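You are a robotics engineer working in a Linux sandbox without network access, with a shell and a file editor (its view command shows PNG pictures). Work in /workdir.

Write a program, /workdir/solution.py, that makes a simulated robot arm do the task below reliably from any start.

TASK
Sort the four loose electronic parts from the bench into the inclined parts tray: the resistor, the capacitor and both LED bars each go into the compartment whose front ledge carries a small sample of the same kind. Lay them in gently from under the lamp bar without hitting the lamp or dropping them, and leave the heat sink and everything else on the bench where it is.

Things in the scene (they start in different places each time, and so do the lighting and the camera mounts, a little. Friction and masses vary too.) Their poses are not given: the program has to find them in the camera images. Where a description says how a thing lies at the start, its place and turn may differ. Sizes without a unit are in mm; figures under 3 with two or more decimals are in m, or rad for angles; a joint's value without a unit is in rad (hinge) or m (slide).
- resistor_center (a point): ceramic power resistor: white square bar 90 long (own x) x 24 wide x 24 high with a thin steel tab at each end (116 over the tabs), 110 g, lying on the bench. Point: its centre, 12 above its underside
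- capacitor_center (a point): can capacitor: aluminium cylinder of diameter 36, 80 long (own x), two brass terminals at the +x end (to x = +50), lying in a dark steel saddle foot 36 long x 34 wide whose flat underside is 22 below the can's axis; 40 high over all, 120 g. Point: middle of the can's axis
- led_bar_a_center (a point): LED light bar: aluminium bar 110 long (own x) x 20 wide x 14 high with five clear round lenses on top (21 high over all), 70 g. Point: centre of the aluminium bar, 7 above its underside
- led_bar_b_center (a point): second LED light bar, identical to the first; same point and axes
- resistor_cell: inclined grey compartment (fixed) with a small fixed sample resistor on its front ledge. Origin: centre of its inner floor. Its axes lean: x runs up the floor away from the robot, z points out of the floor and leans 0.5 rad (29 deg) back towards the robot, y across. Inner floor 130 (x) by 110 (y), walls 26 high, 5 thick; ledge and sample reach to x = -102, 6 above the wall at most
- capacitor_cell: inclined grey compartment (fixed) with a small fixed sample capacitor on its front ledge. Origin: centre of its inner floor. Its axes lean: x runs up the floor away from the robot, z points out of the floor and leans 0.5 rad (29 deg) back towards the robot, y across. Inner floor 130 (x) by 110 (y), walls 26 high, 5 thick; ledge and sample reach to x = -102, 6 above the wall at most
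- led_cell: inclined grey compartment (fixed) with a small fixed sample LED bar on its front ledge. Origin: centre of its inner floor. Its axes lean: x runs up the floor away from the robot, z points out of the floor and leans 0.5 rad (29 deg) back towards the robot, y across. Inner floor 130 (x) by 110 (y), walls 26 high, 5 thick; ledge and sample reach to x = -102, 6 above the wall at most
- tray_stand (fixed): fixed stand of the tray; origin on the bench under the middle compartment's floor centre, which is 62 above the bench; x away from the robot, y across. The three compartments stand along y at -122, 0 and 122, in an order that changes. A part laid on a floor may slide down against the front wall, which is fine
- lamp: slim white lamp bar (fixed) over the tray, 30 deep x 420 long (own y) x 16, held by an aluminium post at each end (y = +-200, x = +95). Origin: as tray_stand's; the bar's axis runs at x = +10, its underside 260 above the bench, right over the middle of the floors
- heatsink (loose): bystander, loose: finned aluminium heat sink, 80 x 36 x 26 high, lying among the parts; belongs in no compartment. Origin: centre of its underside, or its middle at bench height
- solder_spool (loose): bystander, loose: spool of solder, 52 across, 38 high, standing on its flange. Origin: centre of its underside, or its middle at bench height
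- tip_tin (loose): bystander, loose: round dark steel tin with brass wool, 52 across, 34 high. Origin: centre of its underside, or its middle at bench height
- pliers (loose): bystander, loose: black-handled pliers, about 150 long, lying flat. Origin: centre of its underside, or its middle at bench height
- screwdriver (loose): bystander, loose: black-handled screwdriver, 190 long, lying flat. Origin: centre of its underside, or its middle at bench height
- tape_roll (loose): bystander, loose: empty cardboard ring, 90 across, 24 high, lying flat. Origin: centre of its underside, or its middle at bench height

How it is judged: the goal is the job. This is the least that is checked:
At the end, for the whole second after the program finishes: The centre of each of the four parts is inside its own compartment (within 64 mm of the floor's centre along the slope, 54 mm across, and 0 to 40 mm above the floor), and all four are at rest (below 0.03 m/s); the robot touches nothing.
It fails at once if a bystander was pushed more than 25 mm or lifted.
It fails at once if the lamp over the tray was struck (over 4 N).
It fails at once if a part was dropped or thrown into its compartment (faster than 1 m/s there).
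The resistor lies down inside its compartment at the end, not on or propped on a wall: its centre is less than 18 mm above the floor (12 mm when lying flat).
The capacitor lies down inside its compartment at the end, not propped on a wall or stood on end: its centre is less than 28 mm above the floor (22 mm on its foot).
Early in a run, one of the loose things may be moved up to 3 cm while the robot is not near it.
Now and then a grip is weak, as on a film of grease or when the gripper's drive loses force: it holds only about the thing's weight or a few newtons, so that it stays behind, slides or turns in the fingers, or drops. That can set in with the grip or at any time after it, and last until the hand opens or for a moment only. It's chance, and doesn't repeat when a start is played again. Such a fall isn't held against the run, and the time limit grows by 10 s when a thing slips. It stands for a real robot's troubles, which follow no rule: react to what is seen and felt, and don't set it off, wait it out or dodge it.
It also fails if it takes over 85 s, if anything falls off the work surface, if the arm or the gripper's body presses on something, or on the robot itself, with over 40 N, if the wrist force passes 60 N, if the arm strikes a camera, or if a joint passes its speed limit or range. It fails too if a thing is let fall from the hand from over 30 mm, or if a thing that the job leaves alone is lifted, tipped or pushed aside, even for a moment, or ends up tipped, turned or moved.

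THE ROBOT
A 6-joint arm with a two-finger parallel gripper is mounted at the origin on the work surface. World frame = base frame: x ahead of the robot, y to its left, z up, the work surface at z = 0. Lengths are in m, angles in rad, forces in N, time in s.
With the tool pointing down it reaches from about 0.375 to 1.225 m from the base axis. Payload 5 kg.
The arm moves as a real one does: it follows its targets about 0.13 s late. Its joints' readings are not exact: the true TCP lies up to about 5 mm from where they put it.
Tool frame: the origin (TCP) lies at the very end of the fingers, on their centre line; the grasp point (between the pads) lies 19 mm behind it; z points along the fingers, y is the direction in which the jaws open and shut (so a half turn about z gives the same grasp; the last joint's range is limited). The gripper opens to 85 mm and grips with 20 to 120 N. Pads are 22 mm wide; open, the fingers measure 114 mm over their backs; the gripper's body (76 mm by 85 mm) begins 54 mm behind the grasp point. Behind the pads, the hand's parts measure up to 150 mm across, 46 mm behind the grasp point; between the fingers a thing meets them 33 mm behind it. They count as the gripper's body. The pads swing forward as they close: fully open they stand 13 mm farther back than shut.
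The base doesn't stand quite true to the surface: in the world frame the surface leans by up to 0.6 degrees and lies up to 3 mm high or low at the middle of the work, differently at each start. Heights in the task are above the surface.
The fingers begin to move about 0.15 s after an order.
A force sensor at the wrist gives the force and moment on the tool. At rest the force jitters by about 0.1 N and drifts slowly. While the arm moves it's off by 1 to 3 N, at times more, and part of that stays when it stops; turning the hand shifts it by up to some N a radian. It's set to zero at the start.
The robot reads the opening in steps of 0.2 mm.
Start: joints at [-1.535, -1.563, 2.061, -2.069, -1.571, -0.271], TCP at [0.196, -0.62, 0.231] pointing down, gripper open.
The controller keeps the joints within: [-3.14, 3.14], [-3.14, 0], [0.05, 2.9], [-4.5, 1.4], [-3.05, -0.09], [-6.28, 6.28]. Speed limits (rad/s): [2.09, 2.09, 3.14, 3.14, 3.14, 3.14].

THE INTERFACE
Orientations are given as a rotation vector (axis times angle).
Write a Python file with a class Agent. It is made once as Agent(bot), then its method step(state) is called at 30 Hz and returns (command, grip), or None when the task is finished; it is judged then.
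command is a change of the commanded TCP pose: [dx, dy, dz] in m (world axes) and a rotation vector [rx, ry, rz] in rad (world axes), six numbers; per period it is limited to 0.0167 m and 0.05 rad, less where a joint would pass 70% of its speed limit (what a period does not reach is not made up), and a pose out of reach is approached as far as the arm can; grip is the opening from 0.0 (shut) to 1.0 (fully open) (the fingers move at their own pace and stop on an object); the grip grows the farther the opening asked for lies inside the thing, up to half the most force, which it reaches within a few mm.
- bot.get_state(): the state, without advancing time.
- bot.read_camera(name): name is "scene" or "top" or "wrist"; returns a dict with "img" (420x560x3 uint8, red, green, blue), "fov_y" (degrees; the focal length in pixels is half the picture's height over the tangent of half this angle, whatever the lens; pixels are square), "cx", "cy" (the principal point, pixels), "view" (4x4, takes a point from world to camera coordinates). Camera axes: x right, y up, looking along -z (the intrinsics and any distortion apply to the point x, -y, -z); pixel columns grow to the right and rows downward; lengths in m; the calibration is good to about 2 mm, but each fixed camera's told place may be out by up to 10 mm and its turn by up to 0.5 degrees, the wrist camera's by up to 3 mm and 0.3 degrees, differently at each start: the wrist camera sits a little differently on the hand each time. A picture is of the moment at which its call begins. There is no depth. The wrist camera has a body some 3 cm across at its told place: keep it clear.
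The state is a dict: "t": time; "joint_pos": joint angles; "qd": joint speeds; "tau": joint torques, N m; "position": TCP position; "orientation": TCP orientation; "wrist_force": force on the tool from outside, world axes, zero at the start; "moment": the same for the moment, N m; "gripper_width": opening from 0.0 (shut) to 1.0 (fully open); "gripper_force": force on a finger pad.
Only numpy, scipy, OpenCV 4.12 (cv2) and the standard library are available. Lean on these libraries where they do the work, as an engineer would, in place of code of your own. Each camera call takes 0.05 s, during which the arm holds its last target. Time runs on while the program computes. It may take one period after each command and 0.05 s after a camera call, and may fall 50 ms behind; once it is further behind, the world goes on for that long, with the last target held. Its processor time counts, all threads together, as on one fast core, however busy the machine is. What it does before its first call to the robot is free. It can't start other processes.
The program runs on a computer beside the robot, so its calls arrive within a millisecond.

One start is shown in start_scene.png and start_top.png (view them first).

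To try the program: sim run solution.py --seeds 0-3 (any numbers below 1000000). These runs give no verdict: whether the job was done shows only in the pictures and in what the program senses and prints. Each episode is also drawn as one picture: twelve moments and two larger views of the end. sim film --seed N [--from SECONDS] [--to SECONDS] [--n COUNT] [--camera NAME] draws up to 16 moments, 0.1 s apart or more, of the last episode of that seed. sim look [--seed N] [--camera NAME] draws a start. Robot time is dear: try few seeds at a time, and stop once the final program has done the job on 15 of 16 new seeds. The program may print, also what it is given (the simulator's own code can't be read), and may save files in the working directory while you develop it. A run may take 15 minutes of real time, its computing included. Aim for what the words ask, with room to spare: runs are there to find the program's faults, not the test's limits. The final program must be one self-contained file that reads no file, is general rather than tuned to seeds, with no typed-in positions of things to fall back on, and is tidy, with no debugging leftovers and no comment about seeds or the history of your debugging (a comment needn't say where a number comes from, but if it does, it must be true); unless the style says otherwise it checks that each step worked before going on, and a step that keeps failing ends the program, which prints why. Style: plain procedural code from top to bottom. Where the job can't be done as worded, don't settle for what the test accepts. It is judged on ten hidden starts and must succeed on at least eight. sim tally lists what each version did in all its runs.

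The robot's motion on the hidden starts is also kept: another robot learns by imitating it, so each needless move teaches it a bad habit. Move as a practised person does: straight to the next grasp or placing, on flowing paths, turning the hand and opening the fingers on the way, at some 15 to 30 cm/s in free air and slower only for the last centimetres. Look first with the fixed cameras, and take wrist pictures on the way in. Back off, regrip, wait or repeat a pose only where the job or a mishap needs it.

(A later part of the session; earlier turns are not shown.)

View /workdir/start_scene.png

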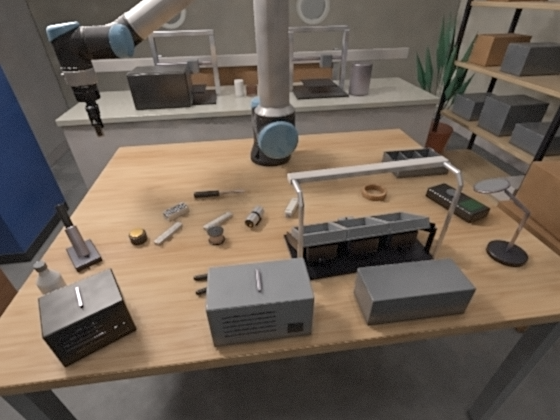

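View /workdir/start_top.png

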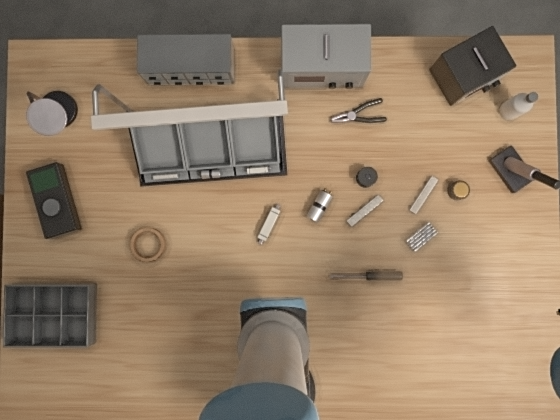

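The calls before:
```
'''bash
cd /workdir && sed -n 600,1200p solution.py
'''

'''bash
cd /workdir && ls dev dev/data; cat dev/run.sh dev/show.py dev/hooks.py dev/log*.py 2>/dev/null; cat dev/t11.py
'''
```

```text
                points.append((LANE_X, p[1] + slant, max(height, p[2] - 0.015)))
            elif p[0] > LANE_X:
                points.append((LANE_X, np.clip(p[1], -LANE_Y, LANE_Y), height))
    places = np.array([start[:3], *(apply(tray, p) for p in points), end[:3]])
    run = np.cumsum(np.linalg.norm(np.diff(places, axis=0), axis=1))
    legs = []
    for i, (place, share) in enumerate(zip(places[1:-1], run / max(run[-1], 1e-6))):
        lean = 0.3 * (start[4:] * (i == 0 and a[0] > LANE_X) + end[4:] * (i == len(points) - 1 and b[0] > LANE_X))
        legs.append((np.r_[place, start[3] + share * (end[3] - start[3]), lean], FAST))
    return legs + [(end, FAST)]


def route_end(arm):
    return arm.route[-1][0] if arm.route else arm.lead


def look(arm):
    state = arm.bot.get_state()
    hand = measured_hand(state)
    view = make_view(arm.bot.read_camera("wrist"), hand[:3, :3] @ arm.camera_shift)
    view.hand, view.opening = hand, state["gripper_width"] * MAX_OPENING
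    hide_hand(view, hand, view.opening)
    return view


def off_axis(hand, target):
    return np.linalg.norm(local(target, hand[:3, 3])[:2])


def short_of(hand, target):
    return -local(target, hand[:3, 3])[2]


# ---------------------------------------------------------------- picking

def tool_on(part, along=0.0, pitch=0.0, roll=0.0):
    """The hand's pose for gripping a part, optionally leaning."""
    height = TIP_HEIGHT[part.kind] + 0.009 * abs(pitch) + 0.015 * abs(roll)
    return part.pose @ frame((along, 0, height), yaw=np.pi, pitch=pitch, roll=np.pi + roll)


def choose_lean(world, part, along=0.0):
    """The least lean (pitch, roll) that keeps the hand clear of lamp and tray above a part."""
    leans = sorted(itertools.product((0, 0.1, 0.2, 0.3, 0.4), (0, -0.08, 0.08, -0.16, 0.16)),
                   key=lambda lean: lean[0] + 2 * abs(lean[1]))
    gaps = []
    for lean in leans:
        grasp = tool_on(part, along, *lean)
        gaps.append(min(clearance(grasp @ frame((0, 0, -back)), world.tray) for back in (0, GATE, HOVER)))
        if gaps[-1] > 0.018:
            return lean
    if max(gaps) < 0.004:
        raise Failure(f"the hand can't reach the {part.kind} without touching the lamp or the tray")
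    return leans[np.argmax(gaps)]


def things_beside(view, part):
    """Points on either side of a part (its own x, y) that are not seen to be bare bench."""
    step = 0.001
    image, seen = rectify(view, part.pose @ frame((0, 0, 0.02)), 0.07, 0.065, step)
    image = cv2.blur(image, (3, 3)) + 1
    blueness, red = image[..., 2] / image[..., 0], image[..., 0]
    bare = min(np.percentile(blueness[seen], 35), 0.85) if seen.any() else 0
    taken = ~seen | (blueness > 0.55 * bare + 0.45) | (red < 0.22 * view.wood[0])
    taken = cv2.morphologyEx(taken.astype(np.uint8), cv2.MORPH_OPEN, np.ones((3, 3)))
    points = (np.argwhere(taken) - np.array(taken.shape) // 2)[:, ::-1] * step
    return points[np.abs(points[:, 1]) > BODY[part.kind][1] / 2 + 0.008]


def choose_grip(world, part, view):
    """Where along the part to grip, the opening, and the room that this leaves around the fingers.
    Grips beyond the middle are no use: they would bring the hand too near the lamp."""
    length, width, _ = BODY[part.kind]
    things = things_beside(view, part) if part.rests_on == "bench" else np.empty((0, 2))
    places = (0, -0.008, 0.008, *np.linspace(-0.016, max(0.002 - length / 2, -0.047), 5))
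    options = []
    for along, slack in itertools.product(places, (0.010, 0.006, 0.003)):
        pad = width / 2 + slack
        finger = [(x, s * y, z) for x in (-0.011, 0, 0.011) for s in (-1, 1)
                  for y, z in ((pad, 0), (pad + 0.008, 0), (pad + 0.015, -0.012), (pad + 0.019, -0.03))]
        finger = local(cell_frame(world.tray), apply(tool_on(part, along), finger))
        room = min(box_distance(finger, tray_boxes()).min(),
                   np.maximum(np.abs(things[:, 0] - along) - 0.013, np.abs(things[:, 1]) - pad - 0.018).min(initial=1))
        if room > 0.003:
            return along, 2 * pad, room
        options.append((along, 2 * pad, room))
    return max(options, key=lambda option: option[2])


def sight_part(world, part, view):
    """Find a part within some centimetres of where it was thought to be. True if the fit is sure."""
    if part.rests_on != "bench":
        return confirm_part(part, view, 0.003)
    score, rough = match(view, part.kind, part.pose, 0.046, np.linspace(-0.36, 0.36, 7), 0.002)
    if score < 0.5:
        return False
    for twin in world.parts:
        if twin.kind == part.kind and twin.state == "waiting" and distance(twin.pose, rough) < distance(part.pose, rough):
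            twin.pose = part.pose
    part.pose = rough
    return confirm_part(part, view, 0.006)


def confirm_part(part, view, height_sigma):
    """Fit a part that is within millimetres of its pose. True if the fit is sure."""
    edges = part_edges(part.kind, local(part.pose, view.eye))
    rough = vote(view, edges, part.pose, (0.006, 0.004, 0, 0, 0, 0.06), (9, 7, 1, 1, 1, 5), GREYNESS)
    pitch_sigma = 0.05 if part.rests_on == "wall" else 0.003
    if part.rests_on == "floor":
        height_sigma = 0.0005
    pose, support = fit_part(view, part.kind, rough, (0.01, 0.01, height_sigma, 0.003, pitch_sigma, 0.1))
    sure = support > (0.5 if part.handled else 0.65) and abs(offset(part.pose, pose)[2]) < 0.012
    if sure:
        part.pose = pose
    return sure


def hover_over(arm, world, part):
    """Fly to a part, opening the fingers on the way, and find it. Returns the wrist picture."""
    grasp = tool_on(part, 0.004, *choose_lean(world, part))
    arm.route += travel(world.tray, route_end(arm), backed_off(grasp, HOVER), world.tray[2, 3] + HOVER - 0.01)
    arm.route.append((backed_off(grasp, GATE + 0.01), MEDIUM))
    start = measured_hand(arm.state)
    yield from follow(arm, lambda hand: distance(hand, start) > 0.025)
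    arm.opening = BODY[part.kind][1] + 0.020
    yield from follow(arm, lambda hand: off_axis(hand, grasp) < 0.022 and hand[:3, 0] @ grasp[:3, 0] > 0.95
                      and GATE + 0.025 < short_of(hand, grasp) < HOVER + 0.02)
    for _ in range(3):
        view = look(arm)
        if sight_part(world, part, view):
            return view
        yield from rise_over(arm, world, part)
    raise Mishap("the wrist camera does not show it where it was")


def rise_over(arm, world, part):
    """Stop where the wrist camera sees a part and the bench beside it past the fingers."""
    arm.route = [(backed_off(tool_on(part, 0.008, *choose_lean(world, part)), HOVER), MEDIUM)]
    yield from follow(arm)


def find_grip(arm, world, part):
    """A grip with room for the fingers: on the near half of the part, or else, with the hand turned
    round, on the other half."""
    for turned in (False, True):
        view = yield from hover_over(arm, world, part)
        along, opening, room = choose_grip(world, part, view)
        if room < 0.003 or along < -0.02:
            yield from rise_over(arm, world, part)
            view = look(arm)
            confirm_part(part, view, 0.003)
            along, opening, room = choose_grip(world, part, view)
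        # Last of all, the pads alone may still fit, since they are thinner than the fingers.
        if room > (-0.008 if part.crowded and part.rests_on == "bench" else 0):
            return along, opening, room
        if not turned:
            part.pose = part.pose @ frame(yaw=np.pi)
    if part.crowded:
        raise Failure(f"there is no room for the fingers beside the {part.kind}")
    part.crowded = True
    raise Mishap("there is no room for the fingers beside it, so it is left until last")


def reach_for(arm, world, part):
    """Bring the open fingers down around a part, with a last wrist picture on the way."""
    along, arm.opening, room = yield from find_grip(arm, world, part)
    lean = choose_lean(world, part, along)
    grasp = tool_on(part, along, *lean)
    arm.route = [(backed_off(grasp, GATE), MEDIUM)]
    if room > 0.003 and off_axis(hand_pose(arm.lead), grasp) < 0.015:
        arm.route.append((backed_off(grasp, 0.03), 2 * SLOW))
    yield from follow(arm, lambda hand: short_of(hand, grasp) < GATE + 0.015 and off_axis(hand, grasp) < 0.008)
    if not confirm_part(part, look(arm), 0.0015):
        arm.route = [(backed_off(grasp, GATE + 0.02), MEDIUM)]
        raise Mishap("the wrist pictures of it disagree")

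    grasp = tool_on(part, along, *lean)
    if room > 0.003:
        height = min(GATE, short_of(hand_pose(arm.lead), grasp))
        arm.route = [(backed_off(grasp, height), MEDIUM), (backed_off(grasp, 0.02), 2 * SLOW), (waypoint(grasp), SLOW)]
    else:
        arm.route = [(backed_off(grasp, 0.042), SLOW), (waypoint(grasp), CREEP)]
    if (yield from follow(arm, limit=BUMP_FORCE)):
        arm.route = [(backed_off(grasp, GATE + 0.02), MEDIUM)]
        raise Mishap("a finger touched something on the way down")
    return grasp, np.linalg.inv(tool_on(part, along, lean[0])) @ part.pose


def bench_height(world, pose):
    """The bench's height under a pose, from the nearest places where it was measured."""
    points = np.array(world.bench_points or [world.tray[:3, 3]])
    return np.average(points[:, 2], weights=1 / (((points - pose[:3, 3]) ** 2).sum(1) + 0.003))


def pick(arm, world, part):
    """Grip a part and start to lift it. Returns how it is held."""
    grasp, in_hand = yield from reach_for(arm, world, part)
    # A fallen part may lie on another face, and so reach lower than its outline suggests.
    overhang = 0.0
    if not part.handled:
        world.bench_points.append(part.pose[:3, 3])
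    elif part.rests_on == "bench":
        overhang = np.clip(part.pose[2, 3] - bench_height(world, part.pose), 0, 0.008)
    elif part.rests_on == "wall":
        overhang = 0.007 if part.kind == "led" else 0.003

    width, opening = BODY[part.kind][1], arm.opening
    arm.opening = width - 0.010
    yield from wait(arm, 0.25)
    yield from wait(arm, 0.45, lambda: arm.state["gripper_force"] > 20)
    if arm.state["gripper_force"] < 15 or not -0.005 < finger_gap(arm) - width < 0.009:
        arm.opening = opening
        yield from wait(arm, 0.3)
        arm.route = [(backed_off(grasp, GATE + 0.02), MEDIUM)]
        raise Mishap("the grip did not take")
    arm.held_width = finger_gap(arm)
    arm.route = [(backed_off(grasp, GATE + 0.01), MEDIUM)]
    hold = SimpleNamespace(kind=part.kind, gripped=in_hand, in_hand=in_hand, overhang=overhang, slipped=False,
                           clearest=0.0 if part.handled else 0.85)
    part.state, part.handled = "held", True
    return hold


# ---------------------------------------------------------------- placing

def slip_of(hold):
    """How the held part has moved since it was gripped: the shift of its spot between the pads, and
    its turn."""
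    pads = frame(local(hold.gripped, PAD_CONTACT))
    return offset(hold.gripped @ pads, hold.in_hand @ pads)


def swung(hold, angle):
    """The part's pose in the hand if it has swung between the pads, its far end down."""
    pads = frame(local(hold.gripped, PAD_CONTACT))
    return hold.gripped @ pads @ frame(pitch=angle) @ np.linalg.inv(pads)


def check_hold(view, hold):
    """Update where the part lies in the fingers, then hide it from the search for the tray."""
    fingers, expected = view.hidden, view.hand @ (hold.in_hand if hold.slipped else hold.gripped)
    view.hidden = np.zeros_like(fingers)
    hide_hand(view, view.hand, view.opening + 0.016)
    pose, support = fit_part(view, hold.kind, expected, (0.0015, 0.001, 0.003, 0.01, 0.04, 0.04))
    enough = max(0.4, 0.62 * hold.clearest)
    if support < enough + 0.03:
        needed = max(0.65, support + 0.15)
        for swing in np.linspace(-1.0, 1.0, 11):
            rough = view.hand @ swung(hold, swing)
            edges = part_edges(hold.kind, local(rough, view.eye))
            rough = vote(view, edges, rough, (0.012, 0, 0.008, 0, 0.08, 0), (13, 1, 7, 1, 3, 1), GREYNESS)
            moved, moved_support = fit_part(view, hold.kind, rough, (0.004, 0.001, 0.004, 0.01, 0.1, 0.04))
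            if moved_support > needed:
                pose, support, needed = moved, moved_support, moved_support
    hold.clearest = max(hold.clearest, support)
    if support > enough:
        hold.in_hand = np.linalg.inv(view.hand) @ pose
    else:
        hold.in_hand = swung(hold, 1.2)     # its top is hidden when its far end hangs steeply down
    x, _, z, _, swing, _ = slip_of(hold)
    hold.slipped |= abs(x) > 0.004 or z < -0.005 or abs(swing) > 0.1
    view.hidden = fingers
    hide_hull(view, apply(view.hand @ hold.in_hand, corners(hold.kind, 0.002)))


def refine_tray(world, view):
    """Update the tray's pose and the samples from a wrist picture. True if the fit is sure."""
    edges, prior = tray_edges(), cell_frame(world.tray)
    rough, sigma = prior, (0.002, 0.002, 0.002, 0.003, 0.003, 0.004)
    if not world.tray_checked:
        rough = vote(view, edges, prior, (0.03, 0.033, 0.007, 0, 0, 0), (21, 23, 3, 1, 1, 1), BRIGHTNESS)
        sigma = (0.02, 0.02, 0.01, 0.005, 0.005, 0.02)
    rough = vote(view, edges, rough, (0.003, 0.003, 0.005, 0, 0, 0.018), (5, 5, 5, 1, 1, 5), BRIGHTNESS)
    cell, support = fit_edges(view, edges, rough, prior, np.array(sigma), BRIGHTNESS)
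    if support < 0.62:
        return False
    tray = cell @ np.linalg.inv(cell_frame(np.eye(4)))
    if not world.tray_checked:
        for part in world.parts:
            if part.state == "waiting" and not part.handled:
                part.pose = frame((*(tray - world.tray)[:2, 3], 0)) @ part.pose
    world.tray, world.tray_checked = tray, True
    world.samples += 2 * sample_scores(view, tray, 0.001)
    return True


def place_for(world, kind):
    """Where a part is to lie. The LED bars lie side by side, the far one first."""
    cell, y = cell_frame(world.tray, assign_cells(world.samples)[kind]), 0.0
    if kind == "led":
        taken = [local(cell, p.pose[:3, 3])[1] for p in world.parts if p.kind == kind and p.state == "placed"]
        y = -np.copysign(LED_Y + max(0, 0.016 - abs(taken[0])) / 2, taken[0]) if taken else LED_Y
    return cell @ frame((PLACE_X[kind], y, 0))


def release_pose(target, hold):
    """The hand's pose that leaves the part just above its place. A part that has swung in the
    fingers is not chased with the hand, since the floor turns it level again."""
    x, _, z, _, _, yaw = slip_of(hold)
    sag = max(0.0, -z if hold.slipped else -z - 0.0015)
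    held = nudge(hold.gripped, (x * hold.slipped, 0, -sag, 0, 0, yaw))
    return target @ frame((0, 0, RELEASE_GAP + hold.overhang)) @ np.linalg.inv(held)


def over_place(world, hold, height):
    """The waypoint with the part's lowest corner at a height over its place. It stands farther off
    while only the top camera has seen the tray."""
    target = place_for(world, hold.kind)
    if not world.tray_checked:
        target = target @ frame((-0.018, 0, 0.012))
    hand = release_pose(target, hold)
    lowest = local(target, apply(hand @ hold.in_hand, corners(hold.kind)))[:, 2].min() - hold.overhang
    return waypoint(frame(target[:3, 2] * (height - lowest)) @ hand)


def hang_of(hold):
    """How far the held part reaches beyond the fingertips."""
    return apply(hold.in_hand, corners(hold.kind))[:, 2].max()


def carry(arm, world, hold):
    """Take the held part round the lamp to just above its compartment's walls, watching it in the
    fingers on the way. Returns False if it swings too far to be laid in."""
    def plan(start):
        return travel(world.tray, start, over_place(world, hold, GATE), world.tray[2, 3] + CARRY + hang_of(hold))

    def time_to_look(hand):
        gone, to_go = distance(hand, last), distance(hand, goal)
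        felt = abs(finger_gap(arm) - gap) > 0.0003 or abs(arm.state["gripper_force"] - force) > 4
        return to_go < near or (gone > spacing and to_go > 0.13) or (gone > 0.03 and felt)

    arm.route += plan(route_end(arm))
    spacing, limit, near, tray_looks = 0.03, np.inf, 0.06, 0
    while tray_looks < 6:
        last, goal = measured_hand(arm.state), hand_pose(route_end(arm))
        gap, force, hang = finger_gap(arm), arm.state["gripper_force"], hang_of(hold)
        touched = yield from follow(arm, time_to_look, limit)
        spacing, limit = 0.16, 1.5 * BUMP_FORCE
        view = look(arm)
        check_hold(view, hold)
        if touched or abs(slip_of(hold)[4]) > MOST_SWING:
            return False
        if hang_of(hold) > hang + 0.008:
            arm.route = [(arm.lead + np.array([0, 0, hang_of(hold) - hang, 0, 0, 0]), FAST)]
            arm.route += plan(route_end(arm))
        elif distance(view.hand, goal) < near + 0.005:
            sure = refine_tray(world, view)
            over = over_place(world, hold, GATE)
            change = np.linalg.norm(over[:3] - goal[:3, 3])
            if change > 0.08:
                arm.route = plan(arm.lead)
            else:
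                arm.route = arm.route[:-1] + [(over, FAST if arm.route else MEDIUM)]
            if sure and change < 0.008:
                return True
            near, tray_looks = near / 4, tray_looks + 1
    raise Failure("the wrist camera does not show the tray clearly")


def ease_grip(arm):
    """Grip lightly, so that the surface can turn the part level with little force."""
    arm.opening = arm.held_width + 0.0007


def let_go(arm, hand):
    """Open the fingers a little and start to draw them back from the hand's pose."""
    arm.opening, arm.held_width = arm.held_width + 0.008, None
    yield from wait(arm, 0.5, lambda: finger_gap(arm) > arm.opening - 0.004)
    arm.route = [(backed_off(hand, 0.02), 1.5 * SLOW), (backed_off(hand, GATE + 0.01), MEDIUM)]


def put_back(arm, world, part, hold):
    """Lay a dangling part back where it came from. The hand comes down on an arc around the part's
    low end, so that the bench turns it level."""
    if part.rests_on != "bench":
        raise Failure(f"the {part.kind} has swung in the fingers, and has no place to be put back on")
    side = np.sign(slip_of(hold)[4])
    pads = local(hold.gripped, PAD_CONTACT)
    radius = BOX[part.kind][0] / 2 - side * pads[0]
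    grasp = frame((0, 0, RELEASE_GAP + hold.overhang)) @ part.pose @ np.linalg.inv(hold.gripped)
    arc = [frame(part.pose[:3, :3] @ (1.1 * side * radius * (1 - np.cos(a)), 0, radius * np.sin(a))) @ grasp
           for a in np.linspace(1.4, 0, 8)]
    above = frame((0, 0, GATE)) @ arc[0]
    if min(clearance(hand, world.tray) for hand in (above, *arc)) < 0.005:
        raise Failure(f"the {part.kind} has swung in the fingers, and the lamp is in the way of putting it back")
    halt(arm)
    raised = np.r_[arm.lead[:2], max(arm.lead[2], above[2, 3]), arm.lead[3:]]
    arm.route = [(raised, MEDIUM), *travel(world.tray, raised, waypoint(above), above[2, 3])]
    arm.route.append((waypoint(frame((0, 0, 0.012)) @ arc[0]), 2 * SLOW))
    yield from follow(arm, lambda hand: not arm.route)
    arm.route = [(waypoint(hand), 0.5 * SLOW) for hand in arc]
    ease_grip(arm)
    yield from follow(arm, limit=LEVELLING_FORCE)
    yield from let_go(arm, hand_pose(arm.lead))
    part.state = "lost"


def lay_down(arm, world, hold):
    """Lower the part to the floor, open the fingers a little and start to draw them out."""
    for _ in range(3):
        hand = release_pose(place_for(world, hold.kind), hold)
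        arm.route.append((over_place(world, hold, 0.036), 2 * SLOW))
        if hold.slipped:
            arm.route.append((over_place(world, hold, 0.012), 0.6 * SLOW))
            touched = yield from follow(arm, limit=BUMP_FORCE)
            if not touched:
                ease_grip(arm)
                arm.route = [(waypoint(hand), 1.3 * CREEP)]
                yield from follow(arm, limit=LEVELLING_FORCE)
        else:
            arm.route += [(backed_off(hand, 0.012), 1.5 * SLOW), (waypoint(hand), 0.6 * SLOW)]
            touched = yield from follow(arm, limit=BUMP_FORCE)
        if not touched or short_of(measured_hand(arm.state), hand) < 0.008:
            break
        arm.route = [(over_place(world, hold, GATE), MEDIUM)]
        yield from follow(arm)
        view = look(arm)
        check_hold(view, hold)
        refine_tray(world, view)
        hold.slipped = True
        arm.route = [(over_place(world, hold, GATE), MEDIUM)]
    else:
        raise Failure(f"the {hold.kind} keeps catching on the compartment's walls")
    yield from let_go(arm, hand)
    return hand


def lies_in_cell(world, kind, pose):
    x, y, z, _, pitch, _ = offset(cell_frame(world.tray, assign_cells(world.samples)[kind]), pose)
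    return abs(x) < 0.04 and abs(y) < 0.048 and abs(z) < (0.010 if kind == "led" else 0.005) and abs(pitch) < 0.12


def place(arm, world, part, hold):
    """Carry a part into its compartment, and see on the way out that it lies there."""
    if not (yield from carry(arm, world, hold)):
        yield from put_back(arm, world, part, hold)
        raise Mishap("it swung in the fingers and was put back")
    released = yield from lay_down(arm, world, hold)
    part.pose, part.state = place_for(world, part.kind), "lost"
    yield from follow(arm, lambda hand: short_of(hand, released) > 0.016)
    view = look(arm)
    hide_front_wall(view, world.tray)
    edges = part_edges(part.kind, local(part.pose, view.eye))
    rough = vote(view, edges, part.pose, (0.02, 0.002, 0, 0, 0, 0.015), (41, 3, 1, 1, 1, 3), GREYNESS)
    pose, support = fit_part(view, part.kind, rough, (0.01, 0.01, 0.004, 0.003, 0.04, 0.1))
    if support < 0.55 or not lies_in_cell(world, part.kind, pose):
        raise Mishap("it is not seen lying in its compartment")
    part.pose, part.state = pose, "placed"


# ---------------------------------------------------------------- finding a lost part

def without(view, things, colour):
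    """A copy of the view with things (each a set of points) painted out and hidden."""
    view = SimpleNamespace(**{**vars(view), "image": view.image.copy(), "hidden": view.hidden.copy()})
    for points in things:
        hull = hull_in(view, points)
        cv2.fillConvexPoly(view.image, hull, [float(c) for c in colour])
        cv2.fillConvexPoly(view.hidden, hull, 1)
        cv2.polylines(view.hidden, [hull], True, 1, 5)
    return view


def best_fit(world, kind, view, support, reach, feature, loose=False):
    """The likeliest pose of a part lying any way round on a support, and how sure it is (0 to 2).
    A loose fit may leave the support's plane."""
    _, rough = match(view, kind, support, reach, np.arange(0, np.pi, 0.13), 0.003, feature)
    score, rough = match(view, kind, rough, 0.006, np.linspace(-0.09, 0.09, 7), 0.0015, feature)
    rough = facing_away(rough, world.tray)
    edges = part_edges(kind, local(rough, view.eye))
    if loose:
        rough = vote(view, edges, rough, (0.009, 0.008, 0.012, 0, 0.12, 0.15), (9, 9, 7, 1, 3, 7), GREYNESS)
        pose, support = fit_part(view, kind, rough, (0.01, 0.01, 0.005, 0.003, 0.1, 0.1))
    else:
        rough = vote(view, edges, rough, (0.008, 0.008, 0, 0, 0, 0.15), (9, 9, 1, 1, 1, 7), GREYNESS)
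        height_sigma = 0.005 if feature is whiteness else 0.001
        pose, support = fit_part(view, kind, rough, (0.01, 0.01, height_sigma, 0.003, 0.003, 0.1))
    profiles = edge_profiles(view, edges, pose, 0, GREYNESS)
    seen = 0 if profiles is None else len(profiles[0]) / len(edges)
    return (score + support if min(score, support, seen) > 0.55 else 0.0), pose


def search_around(world, part, view, spot):
    """The best sighting of a part near a spot as (what it rests on, pose), or None."""
    others = [apply(p.pose, corners(p.kind, -0.002)) for p in world.parts if p is not part and p.state != "lost"]
    middle = cell_frame(world.tray)

    def block(x, y, z):
        return apply(middle, list(itertools.product(x, y, z)))

    tray = block((LEDGE_X, CELL_HALF_X + WALL), (-0.185, 0.185), (0, WALL_HEIGHT))
    bench = frame((*spot[:2], bench_height(world, frame(spot))))
    sightings = [("bench", *best_fit(world, part.kind, without(view, others + [tray], view.wood), bench, 0.22, whiteness))]

    x, y, _ = local(world.tray, spot)
    if x > LANE_X and abs(y) < 0.2:
        rims = [block((LEDGE_X - 0.02, -CELL_HALF_X), (-0.19, 0.19), (LEDGE_Z, WALL_HEIGHT))]
        rims += [block((-CELL_HALF_X, CELL_HALF_X), (c - 0.006, c + 0.006), [WALL_HEIGHT])
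                 for c in (-0.183, -0.061, 0.061, 0.183)]
        image, seen = rectify(view, middle, 0.05, 0.17, 0.004)
        floors = without(view, others + rims, np.median(image[seen], axis=0) if seen.any() else view.wood)
        for cell in (cell_frame(world.tray, c) for c in CELL_Y if abs(c - y) < 0.1):
            sightings.append(("floor", *best_fit(world, part.kind, floors, cell, 0.042, lightness)))
            for pitch in (0.25, 0.5):
                propped = cell @ frame((-0.03, 0, 0.015), pitch=pitch)
                sureness, pose = best_fit(world, part.kind, floors, propped, 0.042, lightness, loose=True)
                box = local(cell, apply(pose, corners(part.kind)))
                reaches_wall = (np.abs(box[:, :2]) > (CELL_HALF_X, CELL_HALF_Y)).any()
                if reaches_wall and box[:, 2].min() > -0.015 and local(cell, pose[:3, 3])[2] > 0.007:
                    sightings.append(("wall", sureness - 0.1, pose))
    rests_on, sureness, pose = max(sightings, key=lambda sighting: sighting[1])
    return (rests_on, pose) if sureness > 1.25 else None


def look_from_above(arm, world, spot):
    """Hold the wrist camera high over a spot, as near as the lamp allows, and take a picture."""
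    x, y, _ = local(world.tray, spot)
    if x > LANE_X + 0.015 and abs(y) < 0.2:
        over = (np.clip(x / 2, -0.05, -0.015), 0, 0.125)
        hand = cell_frame(world.tray, np.clip(y, -0.16, 0.16)) @ frame(over, yaw=np.pi, roll=np.pi)
    else:
        hand = frame((*spot[:2], 0.15), yaw=arm.lead[3], roll=np.pi) @ frame((-0.02, 0, 0))
        away = -world.tray[:3, 0] if x < -0.06 else world.tray[:3, 1] * np.sign(y)
        while clearance(hand, world.tray) < 0.025:
            hand = frame(0.01 * away) @ hand
    arm.route += travel(world.tray, route_end(arm), waypoint(hand), 0.11)
    yield from follow(arm, lambda now: distance(now, hand) < 0.06)
    arm.opening = 0.07
    yield from follow(arm)
    yield from wait(arm, 0.5, lambda: finger_gap(arm) > 0.068)
    return look(arm)


def search_from_top(arm, world, part, aside):
    """Step aside, so that the top camera sees the whole bench."""
    arm.route += travel(world.tray, route_end(arm), np.r_[aside[:3], arm.lead[3], 0, 0], 0.14)
    yield from follow(arm)
    shift = frame((*(world.tray - world.tray_from_top)[:2, 3], 0))
    for _, kind, pose in find_parts(make_view(arm.bot.read_camera("top")), world.tray_from_top):
        pose = shift @ pose
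        if kind == part.kind and all(p is part or p.kind != kind or distance(p.pose, pose) > 0.04 for p in world.parts):
            return "bench", frame((0, 0, bench_height(world, pose))) @ pose
    raise Mishap("no camera shows it lying anywhere")


def find_lost(arm, world, part, aside):
    """Look for a part where it was last, then in front of the tray if it may have slid off there,
    then with the top camera. If it lies well in its compartment, it is left there."""
    spots = [part.pose[:3, 3]]
    x, y, _ = local(world.tray, spots[0])
    if x > LANE_X + 0.015 and abs(y) < 0.2:
        spots.append(apply(world.tray, (-0.19, y, 0)))
    for spot in spots:
        view = yield from look_from_above(arm, world, spot)
        refine_tray(world, view)
        sighting = search_around(world, part, view, spot)
        if sighting:
            break
    else:
        sighting = yield from search_from_top(arm, world, part, aside)
    part.rests_on, part.pose = sighting
    part.state = "waiting"
    if part.rests_on == "floor" and lies_in_cell(world, part.kind, part.pose):
        cell = cell_frame(world.tray, assign_cells(world.samples)[part.kind])
        ends = local(cell, apply(part.pose, [(-0.03, 0, 0), (0.03, 0, 0)]))[:, 1]
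        twin_to_come = any(p is not part and p.kind == part.kind and p.state != "placed" for p in world.parts)
        if not twin_to_come or ends.min() > 0.010 or ends.max() < -0.010:
            part.state = "placed"


def note_mishap(arm, world, part):
    """Note that a part must be sought. If it left the fingers, draw them clear of where it lands."""
    if part.state == "held":
        part.pose = measured_hand(arm.state)
        x, y, _ = local(world.tray, part.pose[:3, 3])
        if x > LANE_X / 2 and abs(y) < 0.19:
            rise = GATE + 0.015 - local(cell_frame(world.tray), part.pose[:3, 3])[2]
        else:
            rise = GATE + 0.025 - part.pose[2, 3]
        arm.route = []
        if rise > 0:
            halt(arm)
            arm.route = [(backed_off(hand_pose(arm.lead), rise), MEDIUM)]
    part.state = "lost"


# ---------------------------------------------------------------- the job

def sort_parts(arm):
    start = arm.lead
    arm.camera_shift = calibrate_wrist(arm.bot.read_camera("wrist"), hand_pose(start))
    world = survey(arm)
    while any(part.state != "placed" for part in world.parts):
        here = hand_pose(route_end(arm))
        part = min((p for p in world.parts if p.state != "placed"),
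                   key=lambda p: (p.crowded or p.attempts > 2, not p.attempts, distance(p.pose, here)))
        try:
            if part.state == "lost":
                yield from find_lost(arm, world, part, start)
            if part.state == "waiting":
                hold = yield from pick(arm, world, part)
```

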